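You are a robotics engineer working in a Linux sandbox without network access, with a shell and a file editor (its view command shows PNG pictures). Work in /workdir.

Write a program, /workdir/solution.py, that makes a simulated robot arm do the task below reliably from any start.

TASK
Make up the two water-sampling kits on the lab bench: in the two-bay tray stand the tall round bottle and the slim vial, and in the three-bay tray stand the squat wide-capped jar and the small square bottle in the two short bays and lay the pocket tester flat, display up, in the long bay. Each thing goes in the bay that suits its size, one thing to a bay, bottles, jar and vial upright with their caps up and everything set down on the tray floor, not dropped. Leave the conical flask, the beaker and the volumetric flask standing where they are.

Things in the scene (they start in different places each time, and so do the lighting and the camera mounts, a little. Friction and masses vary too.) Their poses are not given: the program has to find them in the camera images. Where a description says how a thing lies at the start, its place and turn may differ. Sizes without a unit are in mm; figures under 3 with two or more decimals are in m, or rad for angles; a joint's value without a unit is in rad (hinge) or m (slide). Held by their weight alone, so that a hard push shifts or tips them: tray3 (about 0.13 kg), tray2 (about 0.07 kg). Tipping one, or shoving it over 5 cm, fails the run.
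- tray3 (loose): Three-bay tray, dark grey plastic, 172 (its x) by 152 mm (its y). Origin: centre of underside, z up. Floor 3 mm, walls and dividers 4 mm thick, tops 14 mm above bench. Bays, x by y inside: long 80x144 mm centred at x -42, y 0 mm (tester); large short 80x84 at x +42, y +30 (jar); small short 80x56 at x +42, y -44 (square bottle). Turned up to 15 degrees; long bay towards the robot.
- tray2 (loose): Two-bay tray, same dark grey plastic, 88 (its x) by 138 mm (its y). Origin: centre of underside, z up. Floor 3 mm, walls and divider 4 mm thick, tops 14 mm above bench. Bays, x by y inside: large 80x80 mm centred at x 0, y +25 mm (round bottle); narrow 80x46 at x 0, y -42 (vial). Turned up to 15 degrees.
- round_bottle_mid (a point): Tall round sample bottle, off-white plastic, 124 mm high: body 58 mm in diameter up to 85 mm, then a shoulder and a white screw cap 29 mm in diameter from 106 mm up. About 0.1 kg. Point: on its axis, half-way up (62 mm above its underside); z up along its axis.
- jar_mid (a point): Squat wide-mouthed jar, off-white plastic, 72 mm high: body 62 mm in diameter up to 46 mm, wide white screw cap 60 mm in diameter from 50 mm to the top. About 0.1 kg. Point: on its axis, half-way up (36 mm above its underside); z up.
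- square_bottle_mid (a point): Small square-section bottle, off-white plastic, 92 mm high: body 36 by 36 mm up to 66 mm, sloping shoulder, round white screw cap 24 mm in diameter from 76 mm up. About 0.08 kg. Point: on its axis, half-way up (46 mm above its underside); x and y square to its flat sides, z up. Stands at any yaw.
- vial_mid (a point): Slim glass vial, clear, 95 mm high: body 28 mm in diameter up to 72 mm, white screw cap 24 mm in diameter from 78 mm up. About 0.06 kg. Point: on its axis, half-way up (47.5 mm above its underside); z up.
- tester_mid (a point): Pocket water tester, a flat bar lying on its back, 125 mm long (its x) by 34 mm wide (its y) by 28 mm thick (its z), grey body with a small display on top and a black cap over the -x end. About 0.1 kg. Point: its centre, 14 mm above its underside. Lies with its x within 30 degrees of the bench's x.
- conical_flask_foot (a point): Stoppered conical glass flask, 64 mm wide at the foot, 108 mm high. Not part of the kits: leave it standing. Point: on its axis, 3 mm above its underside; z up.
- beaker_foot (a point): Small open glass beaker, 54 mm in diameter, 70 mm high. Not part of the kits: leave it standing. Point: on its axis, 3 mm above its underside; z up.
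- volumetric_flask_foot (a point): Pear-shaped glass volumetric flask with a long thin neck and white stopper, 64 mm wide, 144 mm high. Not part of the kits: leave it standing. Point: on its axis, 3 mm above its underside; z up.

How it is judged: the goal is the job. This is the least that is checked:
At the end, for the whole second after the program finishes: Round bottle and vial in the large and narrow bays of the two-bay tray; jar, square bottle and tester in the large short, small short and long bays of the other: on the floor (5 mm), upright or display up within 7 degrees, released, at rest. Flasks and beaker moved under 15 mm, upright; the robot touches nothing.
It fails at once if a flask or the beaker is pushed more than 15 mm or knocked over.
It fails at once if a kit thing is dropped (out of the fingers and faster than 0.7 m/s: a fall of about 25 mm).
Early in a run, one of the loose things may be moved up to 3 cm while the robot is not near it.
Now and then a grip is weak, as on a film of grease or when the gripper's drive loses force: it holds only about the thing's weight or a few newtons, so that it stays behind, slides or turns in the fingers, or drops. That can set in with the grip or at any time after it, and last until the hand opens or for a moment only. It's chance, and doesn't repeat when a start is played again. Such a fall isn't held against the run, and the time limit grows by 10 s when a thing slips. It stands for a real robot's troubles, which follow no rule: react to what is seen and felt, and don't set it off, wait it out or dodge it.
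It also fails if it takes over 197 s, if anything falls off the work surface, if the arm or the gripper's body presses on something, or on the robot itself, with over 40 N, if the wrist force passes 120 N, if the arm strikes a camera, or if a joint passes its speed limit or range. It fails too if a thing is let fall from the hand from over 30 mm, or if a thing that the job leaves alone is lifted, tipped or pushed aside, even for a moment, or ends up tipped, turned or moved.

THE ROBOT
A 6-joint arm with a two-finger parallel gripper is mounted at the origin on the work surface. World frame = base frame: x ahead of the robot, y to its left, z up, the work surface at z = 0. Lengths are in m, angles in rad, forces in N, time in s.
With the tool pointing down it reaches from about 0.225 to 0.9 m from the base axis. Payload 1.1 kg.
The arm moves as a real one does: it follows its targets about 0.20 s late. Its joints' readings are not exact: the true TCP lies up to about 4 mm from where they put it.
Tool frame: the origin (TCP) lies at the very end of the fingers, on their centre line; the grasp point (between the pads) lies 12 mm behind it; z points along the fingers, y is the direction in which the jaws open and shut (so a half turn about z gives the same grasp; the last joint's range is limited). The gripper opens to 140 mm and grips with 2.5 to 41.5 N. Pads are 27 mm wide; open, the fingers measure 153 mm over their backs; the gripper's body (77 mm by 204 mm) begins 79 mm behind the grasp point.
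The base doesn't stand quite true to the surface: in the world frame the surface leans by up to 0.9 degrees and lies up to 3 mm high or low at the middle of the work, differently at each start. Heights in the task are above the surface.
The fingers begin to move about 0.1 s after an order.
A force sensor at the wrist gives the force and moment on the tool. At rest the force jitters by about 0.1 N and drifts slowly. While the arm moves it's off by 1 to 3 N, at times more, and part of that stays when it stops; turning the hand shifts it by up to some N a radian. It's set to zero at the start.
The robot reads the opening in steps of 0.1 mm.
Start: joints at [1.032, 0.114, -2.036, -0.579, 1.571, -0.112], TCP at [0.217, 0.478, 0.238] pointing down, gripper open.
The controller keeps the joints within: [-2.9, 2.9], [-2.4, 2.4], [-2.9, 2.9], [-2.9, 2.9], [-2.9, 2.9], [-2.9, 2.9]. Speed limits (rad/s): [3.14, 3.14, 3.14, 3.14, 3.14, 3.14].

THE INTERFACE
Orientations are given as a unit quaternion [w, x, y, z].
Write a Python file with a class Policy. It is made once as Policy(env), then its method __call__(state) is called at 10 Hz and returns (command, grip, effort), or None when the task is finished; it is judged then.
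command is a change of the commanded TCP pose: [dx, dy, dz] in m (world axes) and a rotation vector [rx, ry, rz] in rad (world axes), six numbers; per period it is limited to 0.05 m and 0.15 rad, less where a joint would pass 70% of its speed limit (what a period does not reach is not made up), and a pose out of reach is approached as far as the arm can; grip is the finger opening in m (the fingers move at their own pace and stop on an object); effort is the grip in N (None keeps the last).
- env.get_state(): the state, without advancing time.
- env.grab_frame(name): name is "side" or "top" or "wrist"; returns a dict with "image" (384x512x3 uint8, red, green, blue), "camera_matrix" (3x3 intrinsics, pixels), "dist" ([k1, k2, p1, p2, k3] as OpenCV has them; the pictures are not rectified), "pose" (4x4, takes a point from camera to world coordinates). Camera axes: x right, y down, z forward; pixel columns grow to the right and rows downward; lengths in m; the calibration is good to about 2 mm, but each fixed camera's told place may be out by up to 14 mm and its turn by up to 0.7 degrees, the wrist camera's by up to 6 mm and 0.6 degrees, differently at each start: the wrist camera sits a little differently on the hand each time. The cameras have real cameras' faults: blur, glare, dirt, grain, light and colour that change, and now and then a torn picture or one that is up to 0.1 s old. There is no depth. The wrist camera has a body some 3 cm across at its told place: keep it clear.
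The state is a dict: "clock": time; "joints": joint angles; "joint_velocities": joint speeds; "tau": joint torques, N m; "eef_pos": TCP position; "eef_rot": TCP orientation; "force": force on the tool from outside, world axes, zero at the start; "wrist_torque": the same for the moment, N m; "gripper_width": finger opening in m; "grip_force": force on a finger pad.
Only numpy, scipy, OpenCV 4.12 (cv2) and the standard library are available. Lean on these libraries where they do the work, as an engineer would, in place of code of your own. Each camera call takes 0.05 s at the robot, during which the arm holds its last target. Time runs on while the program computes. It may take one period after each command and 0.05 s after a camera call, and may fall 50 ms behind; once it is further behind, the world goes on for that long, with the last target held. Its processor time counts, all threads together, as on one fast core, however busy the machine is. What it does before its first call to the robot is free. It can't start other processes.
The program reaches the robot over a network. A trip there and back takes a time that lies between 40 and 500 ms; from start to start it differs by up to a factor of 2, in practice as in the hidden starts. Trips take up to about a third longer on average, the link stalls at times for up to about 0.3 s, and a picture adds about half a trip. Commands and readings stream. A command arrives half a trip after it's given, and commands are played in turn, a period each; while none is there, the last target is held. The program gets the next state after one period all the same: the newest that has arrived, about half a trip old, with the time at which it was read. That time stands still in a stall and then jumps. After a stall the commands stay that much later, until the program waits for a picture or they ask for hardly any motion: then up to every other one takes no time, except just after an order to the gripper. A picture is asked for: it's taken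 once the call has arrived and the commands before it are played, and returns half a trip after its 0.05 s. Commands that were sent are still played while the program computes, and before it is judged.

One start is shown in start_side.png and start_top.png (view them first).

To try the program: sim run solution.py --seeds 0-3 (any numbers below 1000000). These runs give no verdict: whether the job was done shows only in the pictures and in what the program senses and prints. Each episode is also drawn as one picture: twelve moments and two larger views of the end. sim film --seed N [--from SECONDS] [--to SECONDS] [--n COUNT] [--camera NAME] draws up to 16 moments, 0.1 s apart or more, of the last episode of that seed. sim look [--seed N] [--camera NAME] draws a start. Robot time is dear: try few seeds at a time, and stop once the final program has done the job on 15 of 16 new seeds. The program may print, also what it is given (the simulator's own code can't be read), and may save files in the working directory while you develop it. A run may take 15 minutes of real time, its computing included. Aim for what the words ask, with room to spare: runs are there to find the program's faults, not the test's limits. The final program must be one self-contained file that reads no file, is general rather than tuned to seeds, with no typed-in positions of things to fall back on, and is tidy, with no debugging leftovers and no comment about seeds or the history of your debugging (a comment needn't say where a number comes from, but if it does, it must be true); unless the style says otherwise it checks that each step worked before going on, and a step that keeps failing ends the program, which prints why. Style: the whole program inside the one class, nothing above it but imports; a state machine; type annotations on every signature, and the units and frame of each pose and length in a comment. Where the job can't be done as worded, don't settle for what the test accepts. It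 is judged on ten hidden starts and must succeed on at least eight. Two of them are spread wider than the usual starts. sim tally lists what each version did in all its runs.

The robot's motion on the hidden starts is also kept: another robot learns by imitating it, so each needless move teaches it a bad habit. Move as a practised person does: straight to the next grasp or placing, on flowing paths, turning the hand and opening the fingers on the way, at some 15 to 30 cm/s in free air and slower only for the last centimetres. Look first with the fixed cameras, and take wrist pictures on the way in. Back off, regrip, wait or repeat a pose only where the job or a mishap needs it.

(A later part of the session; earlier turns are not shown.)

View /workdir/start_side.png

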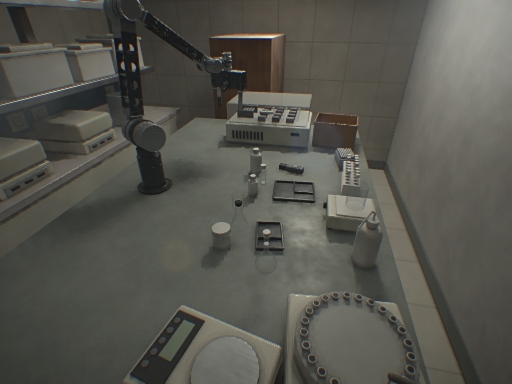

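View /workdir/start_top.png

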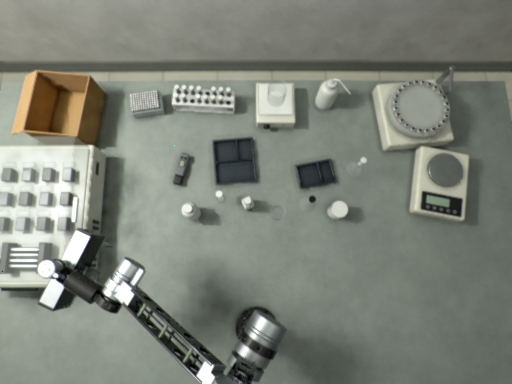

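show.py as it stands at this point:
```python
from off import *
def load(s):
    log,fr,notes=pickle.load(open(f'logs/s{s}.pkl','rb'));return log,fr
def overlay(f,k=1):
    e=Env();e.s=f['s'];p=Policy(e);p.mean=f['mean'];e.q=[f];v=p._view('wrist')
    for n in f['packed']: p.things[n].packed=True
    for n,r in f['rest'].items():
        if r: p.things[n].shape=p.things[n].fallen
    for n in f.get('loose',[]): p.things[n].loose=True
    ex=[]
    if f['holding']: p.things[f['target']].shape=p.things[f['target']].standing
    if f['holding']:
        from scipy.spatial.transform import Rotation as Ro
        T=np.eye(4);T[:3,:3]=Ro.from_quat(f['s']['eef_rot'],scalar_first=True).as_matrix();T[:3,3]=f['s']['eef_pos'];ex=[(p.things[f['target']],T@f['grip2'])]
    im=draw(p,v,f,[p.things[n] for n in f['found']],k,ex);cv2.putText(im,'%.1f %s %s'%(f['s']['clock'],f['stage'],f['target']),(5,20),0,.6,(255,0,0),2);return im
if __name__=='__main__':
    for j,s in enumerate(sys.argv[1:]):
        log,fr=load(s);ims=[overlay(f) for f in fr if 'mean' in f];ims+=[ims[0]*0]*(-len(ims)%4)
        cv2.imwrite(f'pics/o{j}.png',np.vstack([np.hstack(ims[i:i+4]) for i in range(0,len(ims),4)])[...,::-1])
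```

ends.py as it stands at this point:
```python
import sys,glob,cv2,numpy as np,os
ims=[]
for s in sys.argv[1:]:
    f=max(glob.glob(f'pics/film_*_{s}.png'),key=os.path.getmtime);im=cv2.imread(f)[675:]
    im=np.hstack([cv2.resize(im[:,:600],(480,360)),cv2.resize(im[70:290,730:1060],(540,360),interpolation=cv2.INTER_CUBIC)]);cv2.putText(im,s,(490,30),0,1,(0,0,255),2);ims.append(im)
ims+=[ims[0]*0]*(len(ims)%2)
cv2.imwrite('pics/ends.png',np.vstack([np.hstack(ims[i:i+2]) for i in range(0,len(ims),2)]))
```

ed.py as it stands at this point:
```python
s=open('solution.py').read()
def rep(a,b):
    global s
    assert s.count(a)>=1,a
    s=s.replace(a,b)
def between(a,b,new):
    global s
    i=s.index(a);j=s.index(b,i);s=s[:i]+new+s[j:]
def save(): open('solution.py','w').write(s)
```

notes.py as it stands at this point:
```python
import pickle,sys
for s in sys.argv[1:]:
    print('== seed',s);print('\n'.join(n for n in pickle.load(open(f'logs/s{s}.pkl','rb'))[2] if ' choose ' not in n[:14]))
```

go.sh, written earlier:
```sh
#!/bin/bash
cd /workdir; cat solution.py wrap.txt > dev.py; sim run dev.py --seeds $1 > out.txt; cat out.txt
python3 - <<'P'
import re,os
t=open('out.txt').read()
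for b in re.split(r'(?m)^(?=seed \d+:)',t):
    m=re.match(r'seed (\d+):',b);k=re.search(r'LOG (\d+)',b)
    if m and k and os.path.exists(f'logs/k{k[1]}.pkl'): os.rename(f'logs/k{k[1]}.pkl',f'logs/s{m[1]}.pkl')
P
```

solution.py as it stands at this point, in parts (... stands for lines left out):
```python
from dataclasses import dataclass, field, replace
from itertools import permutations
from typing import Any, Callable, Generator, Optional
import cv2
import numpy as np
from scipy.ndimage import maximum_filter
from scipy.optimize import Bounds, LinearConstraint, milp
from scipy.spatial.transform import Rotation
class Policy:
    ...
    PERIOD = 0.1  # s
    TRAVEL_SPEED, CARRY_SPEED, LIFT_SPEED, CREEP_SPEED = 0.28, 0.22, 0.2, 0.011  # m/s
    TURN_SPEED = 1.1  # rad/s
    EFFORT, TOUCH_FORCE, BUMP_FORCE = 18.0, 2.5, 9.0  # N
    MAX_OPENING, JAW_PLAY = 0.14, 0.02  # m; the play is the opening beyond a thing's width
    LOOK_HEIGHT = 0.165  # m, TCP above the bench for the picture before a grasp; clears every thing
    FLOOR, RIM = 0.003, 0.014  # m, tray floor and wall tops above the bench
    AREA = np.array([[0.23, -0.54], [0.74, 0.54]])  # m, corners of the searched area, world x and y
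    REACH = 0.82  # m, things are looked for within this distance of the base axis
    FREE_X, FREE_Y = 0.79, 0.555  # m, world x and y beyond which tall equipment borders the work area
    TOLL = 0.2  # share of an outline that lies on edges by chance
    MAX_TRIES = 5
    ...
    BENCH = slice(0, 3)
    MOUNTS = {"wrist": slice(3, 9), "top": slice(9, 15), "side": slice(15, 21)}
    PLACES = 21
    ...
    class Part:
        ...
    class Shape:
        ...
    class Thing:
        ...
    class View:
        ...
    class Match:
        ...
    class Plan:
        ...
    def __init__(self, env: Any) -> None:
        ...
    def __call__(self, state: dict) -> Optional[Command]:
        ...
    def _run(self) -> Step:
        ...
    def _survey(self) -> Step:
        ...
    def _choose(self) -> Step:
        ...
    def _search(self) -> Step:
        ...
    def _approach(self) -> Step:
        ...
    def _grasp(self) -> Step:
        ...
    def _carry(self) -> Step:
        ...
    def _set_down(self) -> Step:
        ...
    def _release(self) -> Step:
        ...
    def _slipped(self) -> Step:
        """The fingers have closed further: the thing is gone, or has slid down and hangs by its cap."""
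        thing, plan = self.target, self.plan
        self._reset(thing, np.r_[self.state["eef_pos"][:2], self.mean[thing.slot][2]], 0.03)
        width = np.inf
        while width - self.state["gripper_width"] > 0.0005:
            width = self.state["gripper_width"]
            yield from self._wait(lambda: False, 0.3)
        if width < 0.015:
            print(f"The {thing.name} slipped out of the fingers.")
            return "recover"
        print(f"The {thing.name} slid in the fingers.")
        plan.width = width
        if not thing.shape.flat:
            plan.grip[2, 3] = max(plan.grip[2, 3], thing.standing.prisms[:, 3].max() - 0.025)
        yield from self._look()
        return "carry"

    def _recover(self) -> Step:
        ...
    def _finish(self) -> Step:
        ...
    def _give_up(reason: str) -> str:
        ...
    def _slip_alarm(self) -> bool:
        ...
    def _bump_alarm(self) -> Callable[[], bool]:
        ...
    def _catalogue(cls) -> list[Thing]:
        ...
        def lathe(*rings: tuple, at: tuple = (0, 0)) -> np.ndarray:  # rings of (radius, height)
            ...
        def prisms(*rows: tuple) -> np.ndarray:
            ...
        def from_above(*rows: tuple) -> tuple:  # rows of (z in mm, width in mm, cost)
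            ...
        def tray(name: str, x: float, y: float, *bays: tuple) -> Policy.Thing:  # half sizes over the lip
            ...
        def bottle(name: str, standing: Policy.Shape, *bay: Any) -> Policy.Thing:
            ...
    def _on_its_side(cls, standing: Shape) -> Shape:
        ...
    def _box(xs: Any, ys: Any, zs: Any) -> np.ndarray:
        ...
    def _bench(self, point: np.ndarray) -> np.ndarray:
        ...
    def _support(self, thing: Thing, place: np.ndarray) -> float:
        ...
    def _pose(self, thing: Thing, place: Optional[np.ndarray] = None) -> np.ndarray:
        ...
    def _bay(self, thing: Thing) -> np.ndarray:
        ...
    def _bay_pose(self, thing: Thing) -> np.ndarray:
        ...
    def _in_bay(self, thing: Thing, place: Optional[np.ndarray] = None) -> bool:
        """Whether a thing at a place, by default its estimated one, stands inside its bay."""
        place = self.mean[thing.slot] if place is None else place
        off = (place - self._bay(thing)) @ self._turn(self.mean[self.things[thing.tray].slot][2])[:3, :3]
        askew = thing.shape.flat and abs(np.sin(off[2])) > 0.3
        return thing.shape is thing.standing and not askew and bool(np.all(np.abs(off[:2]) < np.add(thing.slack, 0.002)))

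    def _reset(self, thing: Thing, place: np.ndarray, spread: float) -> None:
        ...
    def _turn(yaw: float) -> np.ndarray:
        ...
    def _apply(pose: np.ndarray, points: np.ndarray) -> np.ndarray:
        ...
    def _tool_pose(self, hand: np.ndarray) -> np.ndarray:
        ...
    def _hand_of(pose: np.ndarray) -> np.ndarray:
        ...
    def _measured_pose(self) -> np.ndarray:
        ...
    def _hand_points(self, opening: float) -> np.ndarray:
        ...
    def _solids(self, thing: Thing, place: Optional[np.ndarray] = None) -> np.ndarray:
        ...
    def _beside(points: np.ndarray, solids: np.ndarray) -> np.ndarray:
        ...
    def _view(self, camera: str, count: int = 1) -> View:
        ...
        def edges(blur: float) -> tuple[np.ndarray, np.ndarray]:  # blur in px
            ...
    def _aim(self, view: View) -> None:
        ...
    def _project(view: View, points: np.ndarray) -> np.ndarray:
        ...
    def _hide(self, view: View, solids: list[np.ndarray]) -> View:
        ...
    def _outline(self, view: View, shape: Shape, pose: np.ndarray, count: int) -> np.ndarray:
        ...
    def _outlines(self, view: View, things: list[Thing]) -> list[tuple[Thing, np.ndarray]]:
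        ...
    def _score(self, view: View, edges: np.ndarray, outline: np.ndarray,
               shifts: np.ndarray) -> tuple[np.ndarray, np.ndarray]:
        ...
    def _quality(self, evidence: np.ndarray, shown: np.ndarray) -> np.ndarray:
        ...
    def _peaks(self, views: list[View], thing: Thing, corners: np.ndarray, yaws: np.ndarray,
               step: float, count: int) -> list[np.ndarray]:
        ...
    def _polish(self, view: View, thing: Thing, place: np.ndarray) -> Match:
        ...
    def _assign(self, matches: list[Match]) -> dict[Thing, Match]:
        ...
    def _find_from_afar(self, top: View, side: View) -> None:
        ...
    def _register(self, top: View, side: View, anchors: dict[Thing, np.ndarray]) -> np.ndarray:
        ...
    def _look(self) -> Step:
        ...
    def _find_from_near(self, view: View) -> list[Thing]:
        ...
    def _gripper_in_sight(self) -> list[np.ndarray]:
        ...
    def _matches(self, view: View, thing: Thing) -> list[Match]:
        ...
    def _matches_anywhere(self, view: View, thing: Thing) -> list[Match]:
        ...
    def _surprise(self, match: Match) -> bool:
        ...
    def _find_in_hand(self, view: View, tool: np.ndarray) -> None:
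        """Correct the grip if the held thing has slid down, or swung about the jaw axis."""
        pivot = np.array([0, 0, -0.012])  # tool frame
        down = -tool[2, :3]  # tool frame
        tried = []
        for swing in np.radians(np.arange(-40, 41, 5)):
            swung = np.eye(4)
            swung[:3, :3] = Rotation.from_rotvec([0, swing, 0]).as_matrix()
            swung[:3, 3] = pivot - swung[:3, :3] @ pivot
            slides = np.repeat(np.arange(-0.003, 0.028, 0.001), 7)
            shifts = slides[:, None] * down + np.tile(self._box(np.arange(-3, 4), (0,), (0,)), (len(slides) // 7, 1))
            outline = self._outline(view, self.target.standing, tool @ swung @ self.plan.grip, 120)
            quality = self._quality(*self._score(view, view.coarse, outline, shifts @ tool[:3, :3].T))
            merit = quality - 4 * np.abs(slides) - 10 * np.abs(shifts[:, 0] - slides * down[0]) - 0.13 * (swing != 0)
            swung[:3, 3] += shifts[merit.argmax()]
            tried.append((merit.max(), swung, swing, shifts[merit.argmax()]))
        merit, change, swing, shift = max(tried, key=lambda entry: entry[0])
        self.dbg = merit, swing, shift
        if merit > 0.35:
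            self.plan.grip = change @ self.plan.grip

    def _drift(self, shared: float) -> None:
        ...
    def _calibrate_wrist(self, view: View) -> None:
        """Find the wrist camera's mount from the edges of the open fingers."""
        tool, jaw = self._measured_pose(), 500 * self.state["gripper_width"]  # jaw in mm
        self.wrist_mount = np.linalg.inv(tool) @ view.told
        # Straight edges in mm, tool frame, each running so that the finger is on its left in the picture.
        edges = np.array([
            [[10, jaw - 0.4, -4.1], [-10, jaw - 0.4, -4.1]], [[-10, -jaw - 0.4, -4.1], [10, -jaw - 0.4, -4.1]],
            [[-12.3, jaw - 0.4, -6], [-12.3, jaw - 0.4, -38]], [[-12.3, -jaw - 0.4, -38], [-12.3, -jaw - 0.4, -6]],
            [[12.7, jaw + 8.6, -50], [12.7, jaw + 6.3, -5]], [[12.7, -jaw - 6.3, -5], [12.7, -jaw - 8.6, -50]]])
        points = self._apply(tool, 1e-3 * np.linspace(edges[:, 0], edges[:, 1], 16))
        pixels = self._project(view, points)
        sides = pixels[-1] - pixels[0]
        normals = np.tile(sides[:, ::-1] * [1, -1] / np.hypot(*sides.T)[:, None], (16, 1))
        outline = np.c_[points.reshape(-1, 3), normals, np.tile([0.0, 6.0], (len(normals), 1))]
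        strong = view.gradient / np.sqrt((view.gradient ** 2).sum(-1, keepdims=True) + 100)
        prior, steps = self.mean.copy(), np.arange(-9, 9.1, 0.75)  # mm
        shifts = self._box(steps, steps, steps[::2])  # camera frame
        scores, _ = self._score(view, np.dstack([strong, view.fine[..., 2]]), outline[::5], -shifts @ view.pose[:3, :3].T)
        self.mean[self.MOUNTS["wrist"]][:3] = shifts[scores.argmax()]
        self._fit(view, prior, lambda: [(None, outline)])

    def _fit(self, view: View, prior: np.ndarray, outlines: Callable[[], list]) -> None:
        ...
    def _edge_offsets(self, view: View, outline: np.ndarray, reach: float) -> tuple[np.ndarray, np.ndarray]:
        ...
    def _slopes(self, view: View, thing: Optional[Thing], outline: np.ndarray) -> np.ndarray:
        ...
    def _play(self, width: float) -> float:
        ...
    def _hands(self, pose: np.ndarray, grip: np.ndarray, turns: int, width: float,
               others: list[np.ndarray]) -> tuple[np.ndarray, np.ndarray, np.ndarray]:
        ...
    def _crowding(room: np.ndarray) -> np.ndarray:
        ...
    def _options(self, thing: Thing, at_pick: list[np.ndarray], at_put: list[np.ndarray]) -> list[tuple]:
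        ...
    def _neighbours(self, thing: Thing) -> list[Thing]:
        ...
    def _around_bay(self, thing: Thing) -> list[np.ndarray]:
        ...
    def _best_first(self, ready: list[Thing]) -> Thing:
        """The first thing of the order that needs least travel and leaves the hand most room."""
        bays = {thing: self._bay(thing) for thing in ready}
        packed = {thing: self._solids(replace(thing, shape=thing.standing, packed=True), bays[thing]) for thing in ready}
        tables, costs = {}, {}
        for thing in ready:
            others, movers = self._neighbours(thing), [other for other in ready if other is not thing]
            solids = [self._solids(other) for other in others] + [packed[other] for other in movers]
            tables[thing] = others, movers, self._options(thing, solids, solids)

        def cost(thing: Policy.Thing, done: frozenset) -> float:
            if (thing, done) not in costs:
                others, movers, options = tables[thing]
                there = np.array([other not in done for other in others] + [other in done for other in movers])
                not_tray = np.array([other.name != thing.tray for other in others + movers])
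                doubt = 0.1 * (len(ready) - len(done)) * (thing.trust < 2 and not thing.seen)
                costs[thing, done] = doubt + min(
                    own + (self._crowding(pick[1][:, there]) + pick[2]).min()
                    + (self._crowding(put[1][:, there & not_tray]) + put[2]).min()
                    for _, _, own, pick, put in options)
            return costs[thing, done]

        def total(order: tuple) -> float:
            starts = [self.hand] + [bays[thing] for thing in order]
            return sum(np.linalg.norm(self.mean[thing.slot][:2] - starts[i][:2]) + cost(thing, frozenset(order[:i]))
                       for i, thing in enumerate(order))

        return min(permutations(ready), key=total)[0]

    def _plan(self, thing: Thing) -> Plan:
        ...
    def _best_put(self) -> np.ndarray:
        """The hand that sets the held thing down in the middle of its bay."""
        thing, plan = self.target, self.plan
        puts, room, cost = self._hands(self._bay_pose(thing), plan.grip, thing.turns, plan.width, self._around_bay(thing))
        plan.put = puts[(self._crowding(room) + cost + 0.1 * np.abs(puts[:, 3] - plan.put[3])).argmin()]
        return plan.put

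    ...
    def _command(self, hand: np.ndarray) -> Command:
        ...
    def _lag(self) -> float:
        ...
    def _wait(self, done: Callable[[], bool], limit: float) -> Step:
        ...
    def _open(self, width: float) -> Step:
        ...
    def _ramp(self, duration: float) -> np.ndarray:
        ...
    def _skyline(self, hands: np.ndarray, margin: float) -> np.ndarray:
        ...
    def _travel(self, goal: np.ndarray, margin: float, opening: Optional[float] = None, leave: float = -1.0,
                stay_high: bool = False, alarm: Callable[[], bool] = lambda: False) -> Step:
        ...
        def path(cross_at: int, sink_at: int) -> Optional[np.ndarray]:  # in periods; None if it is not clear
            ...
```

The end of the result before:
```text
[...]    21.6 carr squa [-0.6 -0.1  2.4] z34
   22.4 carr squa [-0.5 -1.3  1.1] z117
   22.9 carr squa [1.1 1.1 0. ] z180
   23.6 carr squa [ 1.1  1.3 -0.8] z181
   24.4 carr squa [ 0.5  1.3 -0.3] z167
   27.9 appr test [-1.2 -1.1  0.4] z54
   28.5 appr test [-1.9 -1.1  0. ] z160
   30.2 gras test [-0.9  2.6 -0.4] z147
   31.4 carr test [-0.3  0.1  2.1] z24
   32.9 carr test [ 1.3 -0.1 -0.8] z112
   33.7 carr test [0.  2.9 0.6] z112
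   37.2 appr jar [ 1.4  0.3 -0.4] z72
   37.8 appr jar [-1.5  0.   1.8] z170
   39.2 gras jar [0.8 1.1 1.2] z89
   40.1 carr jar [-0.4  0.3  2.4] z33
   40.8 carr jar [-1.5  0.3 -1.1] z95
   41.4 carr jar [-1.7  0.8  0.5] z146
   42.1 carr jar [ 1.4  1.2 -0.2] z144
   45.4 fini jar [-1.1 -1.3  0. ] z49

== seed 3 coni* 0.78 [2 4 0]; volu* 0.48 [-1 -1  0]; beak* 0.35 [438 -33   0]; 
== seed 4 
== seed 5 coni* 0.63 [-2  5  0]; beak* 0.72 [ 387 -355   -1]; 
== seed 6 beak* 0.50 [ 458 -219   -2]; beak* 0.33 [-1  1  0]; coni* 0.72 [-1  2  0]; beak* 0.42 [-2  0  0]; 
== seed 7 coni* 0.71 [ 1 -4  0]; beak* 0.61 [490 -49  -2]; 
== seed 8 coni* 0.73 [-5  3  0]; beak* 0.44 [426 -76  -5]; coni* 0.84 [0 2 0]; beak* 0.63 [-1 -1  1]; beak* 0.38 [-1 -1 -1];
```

```bash
cd /workdir && cat > near.py <<'E'
from show import *
from scipy.spatial.transform import Rotation as Ro
for s in sys.argv[1:]:
    log,fr=load(s);fr=[f for f in fr if 'mean' in f];p=Policy(Env());p.mean=fr[-1]['mean']
    out=[]
    for n in ['conical flask','volumetric flask','beaker']:
        t=p.things[n];sol=p._solids(t);best=(9,)
        for st,c,h,stage,tg,put in log:
            p.state=st;T=p._measured_pose();pts=p._hand_points(st['gripper_width'])
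            if stage in('carry','set_down'):
                g=next((f['grip'] for f in fr if f['holding'] and f['target']==tg),None)
                if g is not None: pts=np.vstack([pts,p._apply(g,np.vstack([q.vertices for q in p.things[tg].standing.parts]))])
            w=p._apply(T,pts);d=np.maximum(p._beside(w,sol),w[:,2:]-sol[:,6]).min()
            if d<best[0]: best=(d,st['clock'],stage,tg)
        out.append('%s %s seen%d: %.0f mm @%.1f %s %s'%(n[:4],np.round(sol[0,:2],3),sum(n in f['found'] for f in fr),best[0]*1e3,*best[1:]))
    print(s,' | '.join(out))
E
OMP_NUM_THREADS=1 python3 near.py 3 4 5 6 7 8 9 10 11 12; python3 ends.py 3 4 5 6 7 8
```

View /workdir/pics/ends.png

```text
3 coni [ 0.298 -0.208] seen1: 33 mm @13.7 approach vial | volu [ 0.533 -0.345] seen1: 38 mm @17.4 carry vial | beak [ 0.432 -0.034] seen1: -3 mm @34.6 carry jar
4 coni [0.43  0.197] seen0: 96 mm @35.7 set_down tester | volu [0.582 0.374] seen0: 111 mm @35.5 set_down tester | beak [0.002 0.001] seen0: 288 mm @41.6 carry jar
5 coni [0.455 0.328] seen1: 33 mm @7.3 carry round bottle | volu [0.585 0.398] seen0: 77 mm @10.7 approach jar | beak [ 0.39  -0.351] seen1: 18 mm @38.1 grasp vial
6 coni [0.469 0.058] seen1: 18 mm @8.3 carry round bottle | volu [ 0.606 -0.345] seen0: 81 mm @15.7 carry vial | beak [ 0.453 -0.225] seen3: 33 mm @16.5 carry vial
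7 coni [0.438 0.333] seen1: 30 mm @7.2 carry round bottle | volu [0.596 0.357] seen0: 45 mm @9.7 release round bottle | beak [ 0.493 -0.049] seen1: 12 mm @16.2 carry square bottle
8 coni [0.438 0.192] seen2: 16 mm @33.4 grasp vial | volu [0.545 0.378] seen0: 88 mm @48.6 finish jar | beak [ 0.42  -0.078] seen3: 42 mm @8.9 set_down round bottle
9 coni [0.489 0.302] seen1: 23 mm @6.8 grasp vial | volu [0.545 0.382] seen0: 76 mm @7.2 carry vial | beak [0.42  0.016] seen4: 47 mm @52.5 finish round bottle
10 coni [ 0.412 -0.062] seen1: 26 mm @7.4 carry vial | volu [0.532 0.353] seen0: 126 mm @41.3 carry jar | beak [-0.005 -0.005] seen0: 318 mm @4.7 approach vial
11 coni [ 0.448 -0.044] seen1: 28 mm @26.8 carry vial | volu [ 0.535 -0.367] seen2: 24 mm @44.1 approach jar | beak [0.441 0.317] seen1: 37 mm @7.2 carry tester
12 coni [0.444 0.285] seen1: 23 mm @21.9 carry square bottle | volu [0.532 0.409] seen0: 84 mm @21.6 carry square bottle | beak [0.363 0.137] seen2: 34 mm @6.9 grasp vial
```

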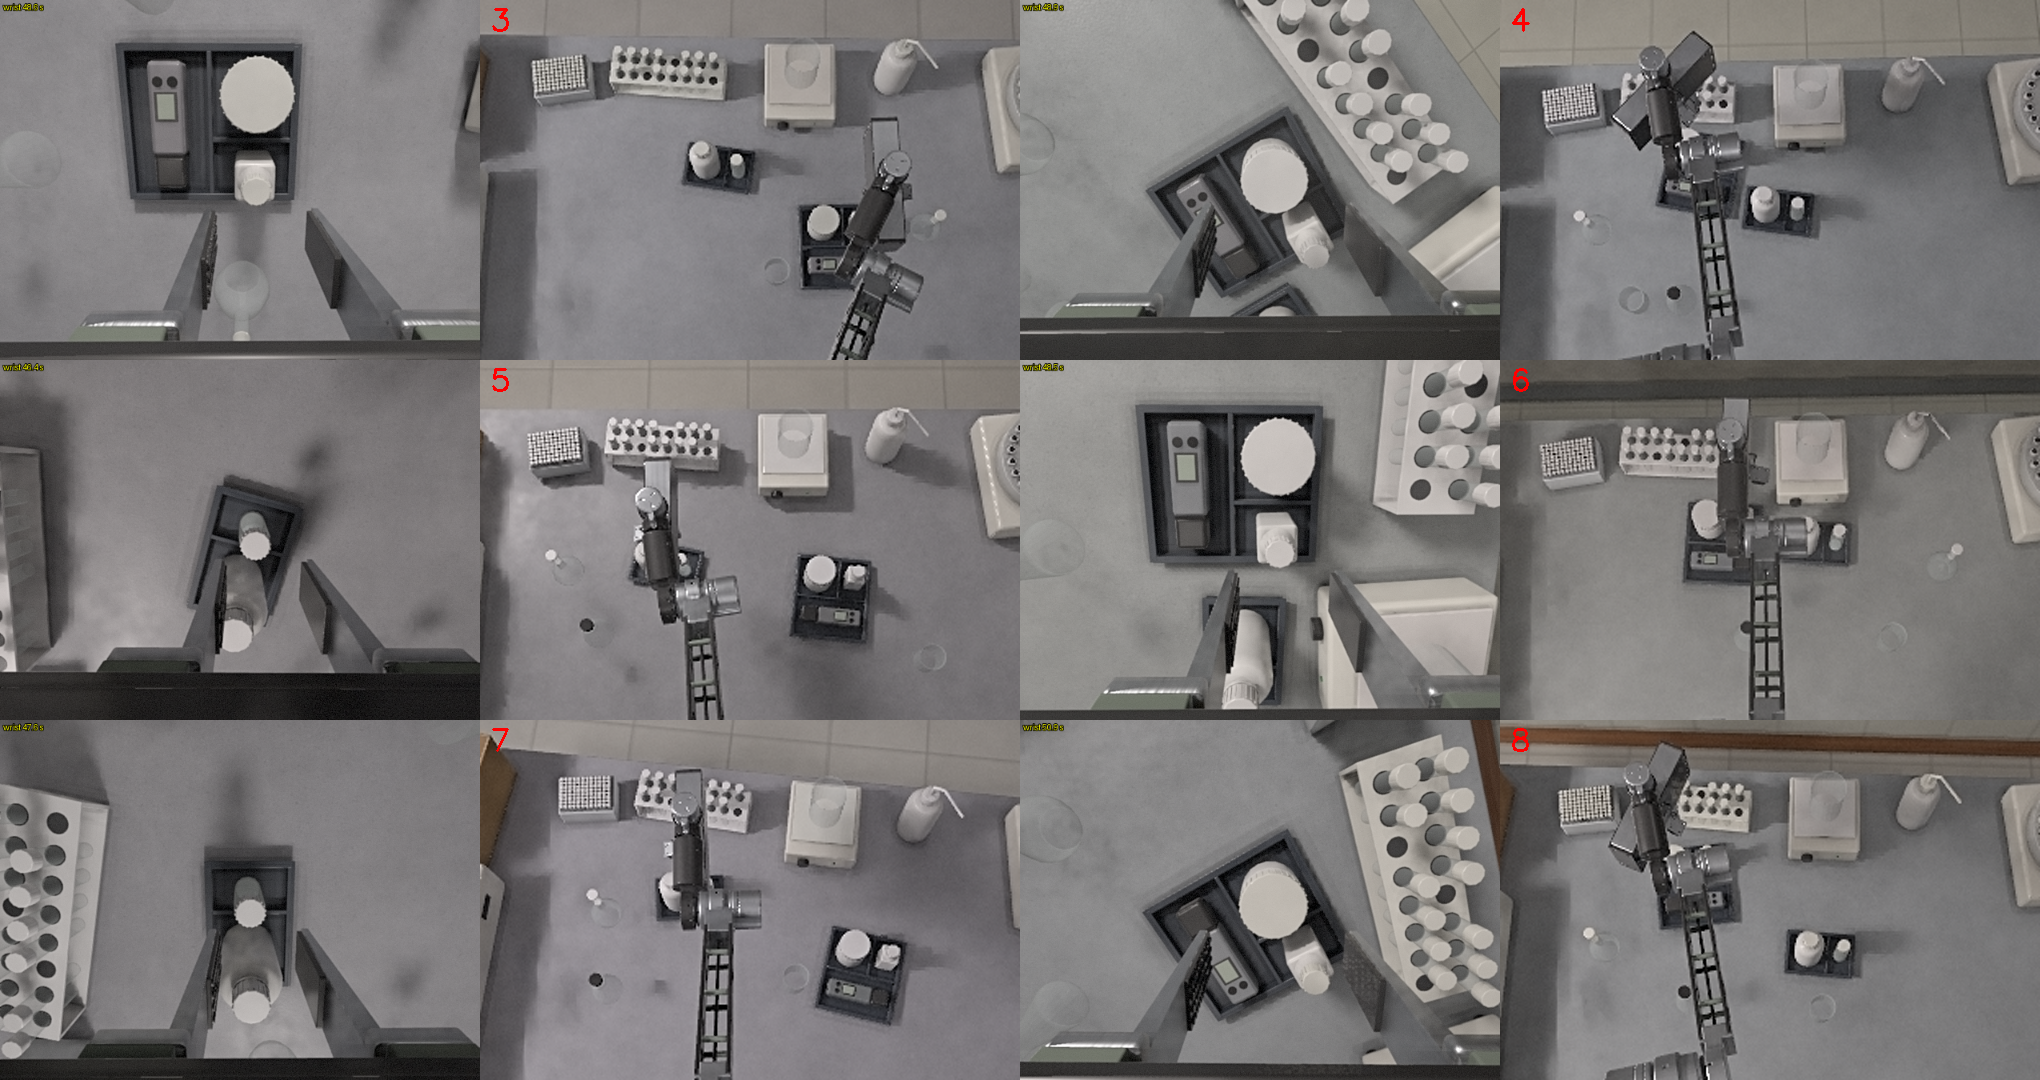

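```bash
cd /workdir && cat off.py; cat > worth.py <<'E'
from off import *
class P(Policy):
    def _assign(self,m):
        r=super()._assign(m);self.last=r;self.all=m;return r
for s in range(24):
    d=pickle.load(open(f'data/seed{s}.pkl','rb'))
    print(type(d), (d.keys() if isinstance(d,dict) else len(d)));break
E
OMP_NUM_THREADS=1 python3 worth.py
```

```text
import pickle,numpy as np,cv2,time,sys
from solution import Policy
np.set_printoptions(precision=3,suppress=True,linewidth=220)
COL=[(255,0,0),(255,128,0),(255,255,0),(0,255,0),(0,255,255),(0,0,255),(255,0,255),(0,128,0),(128,128,255),(255,128,128)]
class Env:
    def __init__(s): s.q=[]
    def grab_frame(s,n): f=s.q.pop(0);assert f['name']==n;s.s=f.get('s',s.s);return f
    def get_state(s): return s.s
def draw(p,v,f,things,k=2,extra=()):
    im=cv2.undistort(f['image'],f['camera_matrix'],f['dist']).astype(float);lo,hi=np.percentile(im,[.5,99.5]);im=np.clip((im-lo)/(hi-lo)*255,0,255).astype(np.uint8)
    im[v.fine[...,2]==0,2]//=2
    im=cv2.resize(im,None,fx=k,fy=k,interpolation=cv2.INTER_CUBIC)
    for c,t in zip(COL,p.things.values()):
        for T in ([p._pose(t)] if t in things else [])+[T for tt,T in extra if tt is t]:
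            for u in p._project(v,p._outline(v,t.shape,T,300)[:,:3]):
                u=((u+.5)*k).astype(int)
                if 0<=u[0]<im.shape[1] and 0<=u[1]<im.shape[0]: im[u[1],u[0]]=c
    return im
def survey(s):
    st,fr=pickle.load(open(f'data/seed{s}.pkl','rb'));e=Env();e.s=st;p=Policy(e);p.state=st;p.hand=p._hand_of(p._measured_pose())
    e.q=[fr[6],fr[0],fr[2],fr[1],fr[3]];t=time.time()
    p._calibrate_wrist(p._view('wrist'));top,side=p._view('top',2),p._view('side',2);p._find_from_afar(top,side)
    return p,e,top,side,fr,time.time()-t
def job(s):
    p,e,top,side,fr,t=survey(s)
    txt='%2d %.1fs '%(s,t)+''+str(p.mean[3:9]*[1e3,1e3,1e3,57,57,57])
    kn=[t for t in p.things.values() if t.known]
    im=np.hstack([draw(p,top,fr[0],kn)[210:540,200:820],draw(p,side,fr[1],kn)[270:600,360:720]]);cv2.putText(im,str(s),(5,20),0,.7,(255,0,0),2)
    return txt,im
if __name__=='__main__':
    from multiprocessing import Pool
    r=Pool(4).map(job,range(24))
    for t,_ in r: print(t)
    for g in range(2): cv2.imwrite(f'pics/o{g}.png',np.vstack([np.hstack([r[g*12+i*2][1],r[g*12+i*2+1][1]]) for i in range(6)])[...,::-1])
<class 'tuple'> 2
```

```bash
cd /workdir && cat > worth.py <<'E'
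import off
from off import *
class P(Policy):
    def _assign(self,m):
        r=super()._assign(m);self.last=r;self.all=m;return r
off.Policy=P
def job(s):
    p=off.survey(s)[0];o=[]
    for t in p.things.values():
        m=p.last.get(t)
        if m is None: o.append('   --      ');continue
        free=[k for k in p.all if k.thing is t and np.linalg.norm(k.place[:2]-m.place[:2])>.04 and all(np.linalg.norm(k.place[:2]-q.place[:2])>.04 for q in p.last.values())]
        o.append('%.2f/%5.2f'%(m.worth,max([k.worth for k in free],default=-1)))
    return '%2d '%s+' '.join(o)
from multiprocessing import Pool
print('   tray3      tray2      tester     jar        square     round      vial       conical    volu')
for l in Pool(4).map(job,range(24)): print(l)
E
OMP_NUM_THREADS=1 python3 worth.py
```

```text
   tray3      tray2      tester     jar        square     round      vial       conical    volu
 0 0.98/ 0.41 1.12/ 0.63 0.55/ 0.09 1.02/ 0.41 0.48/ 0.29 0.71/ 0.26 0.53/ 0.10 1.06/ 0.27 0.73/ 0.19    --      
 1 1.08/ 0.26 1.09/ 0.66 0.55/ 0.21 1.11/ 0.23 0.85/ 0.22 0.64/ 0.08 1.08/ 0.10 1.15/ 0.28 0.92/ 0.14    --      
 2 0.85/ 0.33 0.78/ 0.60 0.70/ 0.13 1.03/ 0.14 0.56/ 0.19 0.84/ 0.13 1.10/ 0.15 1.13/ 0.34 0.42/ 0.17    --      
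 3 0.96/ 0.56 1.04/ 0.64 0.45/ 0.10 1.04/ 0.22 0.60/ 0.15 0.51/ 0.12 1.03/ 0.09 1.10/ 0.36 0.80/ 0.11    --      
 4 0.94/ 0.37 1.01/ 0.53 0.43/ 0.01 1.10/ 0.11 0.64/ 0.10 0.87/ 0.02 0.94/ 0.10 1.12/ 0.29 0.56/ 0.16    --      
 5 0.95/ 0.32 1.13/ 0.58 0.40/ 0.10 1.06/ 0.18 0.57/ 0.05 0.60/ 0.05 1.09/ 0.04 0.70/ 0.56 0.11/ 0.09    --      
 6 1.06/ 0.37 1.07/ 0.45 0.64/ 0.14 1.05/ 0.01 0.54/ 0.03 0.49/-0.03 1.05/ 0.02 0.97/ 0.17 0.68/ 0.07    --      
 7 0.92/ 0.54 1.18/ 0.55 0.75/ 0.04 1.06/ 0.21 0.59/ 0.30 0.65/ 0.18 1.06/ 0.20 0.75/ 0.38 0.68/ 0.44    --      
 8 0.98/ 0.38 0.99/ 0.68 0.56/ 0.08 1.01/ 0.14 0.57/ 0.19 0.69/ 0.09 0.79/ 0.06 1.15/ 0.43 0.64/ 0.49    --      
 9 0.96/ 0.41 1.06/ 0.60 0.64/ 0.12 0.73/ 0.08 0.62/ 0.14 0.79/ 0.04 0.12/ 0.14 0.77/ 0.31 0.13/ 0.19    --      
10 0.96/ 0.30 1.13/ 0.62 0.46/ 0.15 0.97/ 0.18 0.77/ 0.16 0.83/ 0.00 0.87/ 0.11 1.15/ 0.21 0.60/ 0.31    --      
11 1.08/ 0.48 1.18/ 0.74 0.29/ 0.09 0.80/ 0.02 0.03/ 0.11 0.48/-0.04 0.28/ 0.06 1.13/ 0.50 0.21/ 0.18    --      
12 0.99/ 0.37 0.85/ 0.64 0.83/ 0.14 1.18/ 0.10 0.49/ 0.06 0.73/ 0.10 1.03/ 0.21 0.76/ 0.40 0.64/ 0.08    --      
13 1.02/ 0.43 1.10/ 0.58 0.69/ 0.03 0.86/ 0.11 0.70/ 0.13 0.71/ 0.02 0.69/ 0.11 1.01/ 0.30 0.59/ 0.27    --      
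14 1.00/ 0.48 1.14/ 0.71 0.46/ 0.08 1.17/ 0.11 0.56/ 0.09 0.71/ 0.02 0.71/ 0.08 0.83/ 0.38 0.71/ 0.04    --      
15 1.07/ 0.50 1.19/ 0.70 0.82/-0.02 1.13/ 0.04 0.73/ 0.05 0.77/ 0.02 1.08/ 0.05 0.78/ 0.31 0.66/ 0.18    --      
16 0.96/ 0.20 1.07/ 0.66 0.62/ 0.16 0.80/ 0.09 0.55/ 0.05 0.80/ 0.02 0.92/ 0.06 1.03/ 0.21 0.67/ 0.15    --      
17 1.00/ 0.40 1.03/ 0.57 0.68/ 0.12 0.88/ 0.06 0.65/ 0.11 0.69/ 0.10 1.02/ 0.15 1.05/ 0.35 0.54/ 0.11    --      
18 1.03/ 0.43 1.13/ 0.66 0.16/ 0.16 0.86/ 0.22 0.16/ 0.11 0.18/-0.01 0.79/ 0.02 1.08/ 0.45 0.57/ 0.16    --      
19 0.96/ 0.41 0.88/ 0.63 0.65/-0.14 1.16/ 0.11 0.77/ 0.03 0.67/-0.03 0.94/ 0.12 1.11/ 0.31 0.88/ 0.16    --      
20 0.92/ 0.44 1.10/ 0.62 0.44/ 0.06 1.14/ 0.13 0.48/ 0.16 0.77/ 0.07 0.97/ 0.18 0.74/ 0.23 0.72/ 0.14    --      
21 1.00/ 0.44 1.10/ 0.69 0.63/ 0.02 0.94/ 0.15 0.47/ 0.18 0.60/ 0.06 0.89/ 0.13 1.17/ 0.30 0.61/ 0.09    --      
22 0.96/ 0.56 1.15/ 0.44 0.48/-0.00 1.13/ 0.12 0.36/ 0.11 0.74/ 0.11 1.04/ 0.09 0.92/ 0.54 0.78/ 0.20    --      
23 0.98/ 0.32 1.01/ 0.64 0.44/ 0.13 1.01/ 0.19 0.72/ 0.13 0.81/ 0.07 1.12/ 0.11 0.75/ 0.31 0.69/ 0.20    --
```

```bash
cd /workdir && python3 - <<'E'
from ed import *
import ed
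rep("""            tried.append((merit.max(), swung, swing, shifts[merit.argmax()]))
        merit, change, swing, shift = max(tried, key=lambda entry: entry[0])
        self.dbg = merit, swing, shift
""","""            tried.append((merit.max(), swung))
        merit, change = max(tried, key=lambda entry: entry[0])
""")
rep("""        return thing.shape is thing.standing and not askew and bool(np.all(np.abs(off[:2]) < np.add(thing.slack, 0.002)))
""","""        inside = bool(np.all(np.abs(off[:2]) < np.add(thing.slack, 0.002)))
        return thing.shape is thing.standing and inside and not askew
""")
rep("""        scores, _ = self._score(view, np.dstack([strong, view.fine[..., 2]]), outline[::5], -shifts @ view.pose[:3, :3].T)
""","""        scores, _ = self._score(view, strong, outline[::5], -shifts @ view.pose[:3, :3].T)
""")
rep("""        strong = view.gradient / np.sqrt((view.gradient ** 2).sum(-1, keepdims=True) + 100)
""","""        size = np.sqrt((view.gradient ** 2).sum(-1, keepdims=True) + 100)
        strong = np.dstack([view.gradient / size, view.fine[..., 2]])
""")
rep("""        packed = {thing: self._solids(replace(thing, shape=thing.standing, packed=True), bays[thing]) for thing in ready}
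""","""        packed = {thing: self._solids(replace(thing, shape=thing.standing, packed=True), bay)
                  for thing, bay in bays.items()}
""")
rep("""        thing, plan = self.target, self.plan
        puts, room, cost = self._hands(self._bay_pose(thing), plan.grip, thing.turns, plan.width, self._around_bay(thing))
""","""        thing, plan, bay = self.target, self.plan, self._bay_pose(self.target)
        puts, room, cost = self._hands(bay, plan.grip, thing.turns, plan.width, self._around_bay(thing))
""")
save()
E
awk 'length>120{print FILENAME": "FNR": "length}' solution.py
cat > mishap.txt <<'E'


_Dev = Policy
class Policy(_Dev):
    """Stages mishaps: MODE maps a thing to 'lay' or 'stay'."""
    MODE = __MODE__
    def __init__(self, env):
        self.todo=dict(self.MODE); self.fake=None; self.rng=np.random.default_rng()
        super().__init__(env)
        grasp=self._grasp
        def g():
            m=self.todo.pop(self.target.name,None)
            if m=='lay':
                r=yield from self._lay()
                if r: return r
            r=yield from grasp()
            if m=='stay' and r=='carry':
                body={'round bottle':.09,'jar':.072,'vial':.074,'square bottle':.068,'tester':.028}[self.target.name]
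                self.fake=(self.plan.width,self._bench(self.hand)+body-.004)
                self.opening=self.plan.width+.003
                for _ in range(4): yield self._command(self.hand)
                self.opening=0.
            return r
        self._grasp=g
    def __call__(self,s):
        if self.fake and self.hand[2]>self.fake[1]+.02: self.fake=None
        if self.fake: s=dict(s,gripper_width=self.fake[0])
        c=super().__call__(s)
        if self.fake and c: c=(c[0],self.fake[0]+.003,c[2])
        return c
    def _lay(self):
        thing=self.target; self.stage='lay'
        others=[self._solids(o) for o in self._neighbours(thing)]; allo=np.vstack(others)
        x,z,yaw,pitch,width,_=thing.fallen.grasps[2]
        grip=np.linalg.inv(self._tool_pose(np.array([x,0,z,yaw,pitch])))
        picks,room,cost=self._hands(self._pose(thing),grip,thing.standing.turns,width,others)
        c=self._crowding(room)+cost; pick=picks[c.argmin()]
        if room[c.argmin()].min()<.012 or c.min()>1: print('no lay',thing.name); return None
        lying=replace(thing,shape=thing.fallen); here=self.mean[thing.slot].copy()
        body=np.vstack([p.vertices for p in thing.fallen.parts[:2]])[::3]
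        for k in range(400):
            place=here+self.rng.normal(size=3)*[.03+k*.0005,.03+k*.0005,3]
            if not(.33<place[0]<.68 and abs(place[1])<.42): continue
            pose=self._pose(lying,place)
            if self._beside(self._apply(pose,body),allo).min()<.02: continue
            puts,room,cost=self._hands(pose@thing.fallen.rest,grip,1,width,others)
            if room.min()>.018 and cost[0]<.1: break
        else: print('no spot',thing.name); return None
        print('laying',thing.name,np.round(place,3))
        self.plan=self.Plan(grip,width,pick,puts[0],1); self.opening=self._play(width)
        yield from self._travel(pick,.003)
        yield from self._wait(lambda:False,.4); self.opening=0.
        yield from self._wait(lambda:self.state['grip_force']>12,1.2)
        self.holding=True
        yield from self._travel(puts[0]+[0,0,.008,0,0],.03,leave=.15)
        yield from self._wait(lambda:False,.6); f=self.state['force'][2]
        while self.state['force'][2]-f<2.5 and self.hand[2]>puts[0][2]-.01: yield self._command(self.hand-[0,0,.0008,0,0])
        yield from self._open(width); self.holding=False
        up=self.hand+[0,0,.17,0,0]; yield from self._travel(up,0.)
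        up[4]=0; yield from self._travel(up,0.)
        self._reset(thing,np.r_[place[:2]+self.rng.normal(size=2)*.05,here[2]],.03)
        self.notes.append('      laid down at %s'%np.round(place,3))
        return 'recover'
E
cat > gom.sh <<'E'
#!/bin/bash
cd /workdir; (cat solution.py wrap.txt; sed "s/__MODE__/$2/" mishap.txt) > mishap.py; sim run mishap.py --seeds $1 > out.txt; cat out.txt
sed -n '3,$p' go.sh | bash
E
chmod +x gom.sh; ./gom.sh 13 "{'round bottle':'lay','vial':'lay','jar':'stay','square bottle':'lay','tester':'stay'}"; python3 notes.py 13 | cut -c1-220
```

```text
seed 13: ran (110.51 s, 7.0 s of it while the program computed)
  peaks (forces smoothed over 0.04 s; joint_speed as a share of its limit): {'wrist_N': 13.09, 'joint_speed': 0.7}
  printed:
    The jar slipped out of the fingers.
    laying round bottle [ 0.356 -0.137 -0.657]
    laying vial [0.389 0.29  1.174]
    The tester slipped out of the fingers.
    laying square bottle [ 0.592 -0.07   0.365]
    Both kits are made up.
    LOG 75971382 sur app gra car sli rec app gra car set rel app dow rec app app gra car car car set rel app dow rec app app gra car set rel app gra car sli rec app gra car set rel app dow rec app app gra car set rel fin
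seed 13 drawn, picture: /workdir/pics/film_49_13.png
1 run
== seed 13
  0.0 survey None -> choose
        look 0.12s bench [-0.7 -7.  -2.8] jar* 0.90 [-14 -11   0] | vial* 0.72 [-13 -10   0] | beak 0.24  | test* 0.87 [-11 -10   0]
  0.9 approach jar -> grasp pick [ 0.379  0.362  0.025  1.315 -0.   ] put [ 0.648 -0.214  0.028  1.204 -0.   ] w 0.062 clr 0.022
  4.7 grasp jar -> carry
  6.8 carry jar -> slipped
  7.8 slipped jar -> recover
  8.4 recover jar -> approach
        look 0.40s bench [-0.8 -8.6 -3. ] vial* 0.70 [0 0 0] | beak 0.27  | jar* 0.91 [0 0 1] | jar//* 0.48 [0 0 1] | test* 0.87 [ 15 -21   0]
  9.0 approach jar -> grasp pick [ 0.38   0.363  0.025  1.329 -0.   ] put [ 0.649 -0.214  0.027  1.204 -0.   ] w 0.062 clr 0.022
  9.8 grasp jar -> carry
        look 0.13s bench [-1.8 -9.4 -1.1] squa* 0.62 [-2  7  3] | beak 0.22  | thre* 0.81 [ 2 10 -1]
        look   in hand [0. 1. 0.]
 11.7 carry jar -> set_down
 16.1 set_down jar -> release
        look 0.10s bench [ -1.4 -10.7  -1.4] jar* 0.82 [ 1 -1  0] | beak 0.19  | thre* 0.77 [ 0 -1  0]
 17.8 release jar -> choose
        look 0.14s bench [-1.8 -9.2 -0.9] squa* 0.67 [3 0 0] | roun* 0.72 [0 2 0] | coni* 0.79 [3 6 0] | beak 0.44  | thre* 0.78 [2 0 0]
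 18.3 approach round bottle -> grasp pick [ 0.426 -0.172  0.054  1.049 -0.   ] put [ 0.62   0.265  0.055  1.037 -0.   ] w 0.058 clr 0.050
      laid down at [ 0.356 -0.137 -0.657]
 31.4 recover round bottle -> approach
        look 0.64s bench [ -1.2 -10.8  -1.7] squa* 0.66 [-2  0  0] | coni* 0.77 [-1 -1  0] | beak* 0.46 [450  78  -1] | roun* 0.43 [-34  21 322] | roun/* 0.74 [-34  21 322]
 31.7 approach round bottle -> approach pick [ 0.377 -0.152  0.054 -0.522 -0.   ] put [ 0.62   0.265  0.055 -0.534 -0.   ] w 0.058 clr 0.071
        look 0.13s bench [ -1.5 -10.1  -1.6] beak* 0.41 [0 0 1] | roun* 0.48 [0 1 0] | roun/* 0.76 [0 1 0]
 33.1 approach round bottle -> grasp pick [ 0.335 -0.124  0.019 -0.67   0.771] put [ 0.627  0.26   0.052 -0.534 -0.8  ] w 0.058 clr 0.037
 34.7 grasp round bottle -> carry
        look 0.04s bench [ -1.5 -10.1  -1.6] two- 0.00 
        look   in hand [-0.7  2.3 -0. ]
 36.5 carry round bottle -> carry
        look 0.02s bench [ -1.5 -10.1  -1.6] 
        look   in hand [ 0.  0. -0.]
 39.8 carry round bottle -> carry
        look 0.05s bench [ -2.5 -11.2  -2.4] two-* 0.80 [-3  3  1]
        look   in hand [ 0.  0. -0.]
 40.9 carry round bottle -> set_down
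 41.9 set_down round bottle -> release
        look 0.02s bench [ -2.5 -11.   -2.2] roun* 0.58 [ 2 -1  1]
 43.7 release round bottle -> choose
        look 0.09s bench [ -2.2 -11.   -2.1] vial* 0.77 [-2  1  0] | two-* 0.69 [ 2 -2  1] | test* 0.85 [-3  1  1]
 44.2 approach vial -> grasp pick [ 0.427  0.3    0.04   0.262 -0.   ] put [ 0.601  0.201  0.041  1.057 -0.   ] w 0.028 clr 0.015
      laid down at [0.389 0.29  1.174]
 57.2 recover vial -> approach
        look 0.41s bench [ -1.2 -11.1  -2. ] vial* 0.38 [ -36 -126   65] | vial/* 0.65 [ -36 -126   65] | two-* 0.71 [ 2 -1  0] | test* 0.88 [ 2 -2  0]
 57.5 approach vial -> approach pick [ 0.423  0.403  0.04   1.31  -0.   ] put [ 0.601  0.201  0.041  1.319 -0.   ] w 0.028 clr 0.017
        look 0.15s bench [ -0.7 -11.4  -1.9] vial* 0.48 [0 1 0] | vial/* 0.63 [0 1 0] | test* 0.91 [0 2 0]
 59.3 approach vial -> grasp pick [0.384 0.272 0.012 1.143 0.771] put [ 0.603  0.203  0.04   1.057 -0.8  ] w 0.028 clr 0.024
 61.0 grasp vial -> carry
        look 0.09s bench [  0.4 -11.7  -1.9] roun* 0.55 [-3  0  0] | two-* 0.72 [-2  2  0] | test* 0.77 [-1  3  1]
        look   in hand [ 0. -2. -0.]
 62.8 carry vial -> set_down
 65.4 set_down vial -> release
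        look 0.08s bench [  1.1 -11.3  -1.4] roun* 0.46 [-1  0  0] | vial* 0.67 [ 0 -1  0] | test* 0.71 [0 0 1]
 67.4 release vial -> choose
        look 0.05s bench [  0.8 -12.2  -1.2] roun* 0.86 [ 0 -1  0] | test* 0.87 [ 0 -3  0]
 67.9 approach tester -> grasp pick [ 0.518  0.38   0.012  1.279 -0.   ] put [ 0.566 -0.205  0.015  1.445 -0.   ] w 0.034 clr 0.015
 70.0 grasp tester -> carry
 72.1 carry tester -> slipped
 72.9 slipped tester -> recover
 73.5 recover tester -> approach
        look 0.50s bench [  0.6 -12.   -1.2] roun* 0.85 [0 0 0] | test* 0.90 [-7  7  0]
 74.0 approach tester -> grasp pick [ 0.519  0.38   0.012  1.278 -0.   ] put [ 0.565 -0.205  0.015  1.445 -0.   ] w 0.034 clr 0.015
 75.0 grasp tester -> carry
        look 0.12s bench [ -1.  -10.4  -0. ] jar* 0.85 [1 0 0] | squa* 0.64 [1 0 1] | thre* 0.74 [1 0 0]
        look   in hand [-2. -1.  0.]
 77.1 carry tester -> set_down
 80.8 set_down tester -> release
        look 0.06s bench [ -1.4 -10.2   0. ] test* 0.88 [2 0 0]
 82.4 release tester -> choose
        look 0.08s bench [ -2.2 -10.    0.1] jar* 0.93 [-1 -1  0] | squa* 0.74 [-1 -1  0] | beak* 0.54 [ 0 -1  1] | thre* 0.89 [ 0 -1  0]
 82.9 approach square bottle -> grasp pick [ 0.562 -0.088  0.032  0.85  -0.   ] put [ 0.642 -0.279  0.034  1.451 -0.   ] w 0.036 clr 0.025
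      laid down at [ 0.592 -0.07   0.365]
 95.1 recover square bottle -> approach
        look 0.53s bench [ -0.9 -10.5  -0. ] jar* 0.91 [-1  2  0] | squa* 0.40 [-54  67 -28] | squa/* 0.72 [-54  67 -28] | thre* 0.79 [-2  1  0] | test* 0.71 [-2  2  0]
 95.4 approach square bottle -> approach pick [ 0.646 -0.136  0.031 -0.72  -0.   ] put [ 0.642 -0.279  0.034 -1.691 -0.   ] w 0.036 clr 0.008
        look 0.24s bench [ -1.2 -10.7  -0. ] jar* 0.94 [ 0 -1  0] | beak* 0.48 [ 1 -1  0] | squa* 0.54 [ 1 -1  0] | squa/* 0.70 [ 1 -1  0] | thre* 0.87 [ 1 -1  0] | test* 0.73 [ 1 -1  0]
 97.2 approach square bottle -> grasp pick [ 0.586 -0.073  0.012  0.373  1.021] put [ 0.641 -0.282  0.039 -1.691 -0.55 ] w 0.036 clr 0.021
 99.5 grasp square bottle -> carry
        look 0.12s bench [ -0.8 -10.8   0. ] volu 0.37  | thre* 0.76 [ 0  3 -1]
        look   in hand [ 0.1 -5.  -0. ]
101.5 carry square bottle -> set_down
104.8 set_down square bottle -> release
        look 0.05s bench [ -2.6 -11.2   0.1] squa* 0.56 [1 0 0]
107.2 release square bottle -> choose
        look 0.10s bench [ -2.9 -11.3   0.2] jar* 0.94 [0 1 0] | squa* 0.78 [-1  1  0] | volu 0.38 
107.7 finish square bottle -> done
```

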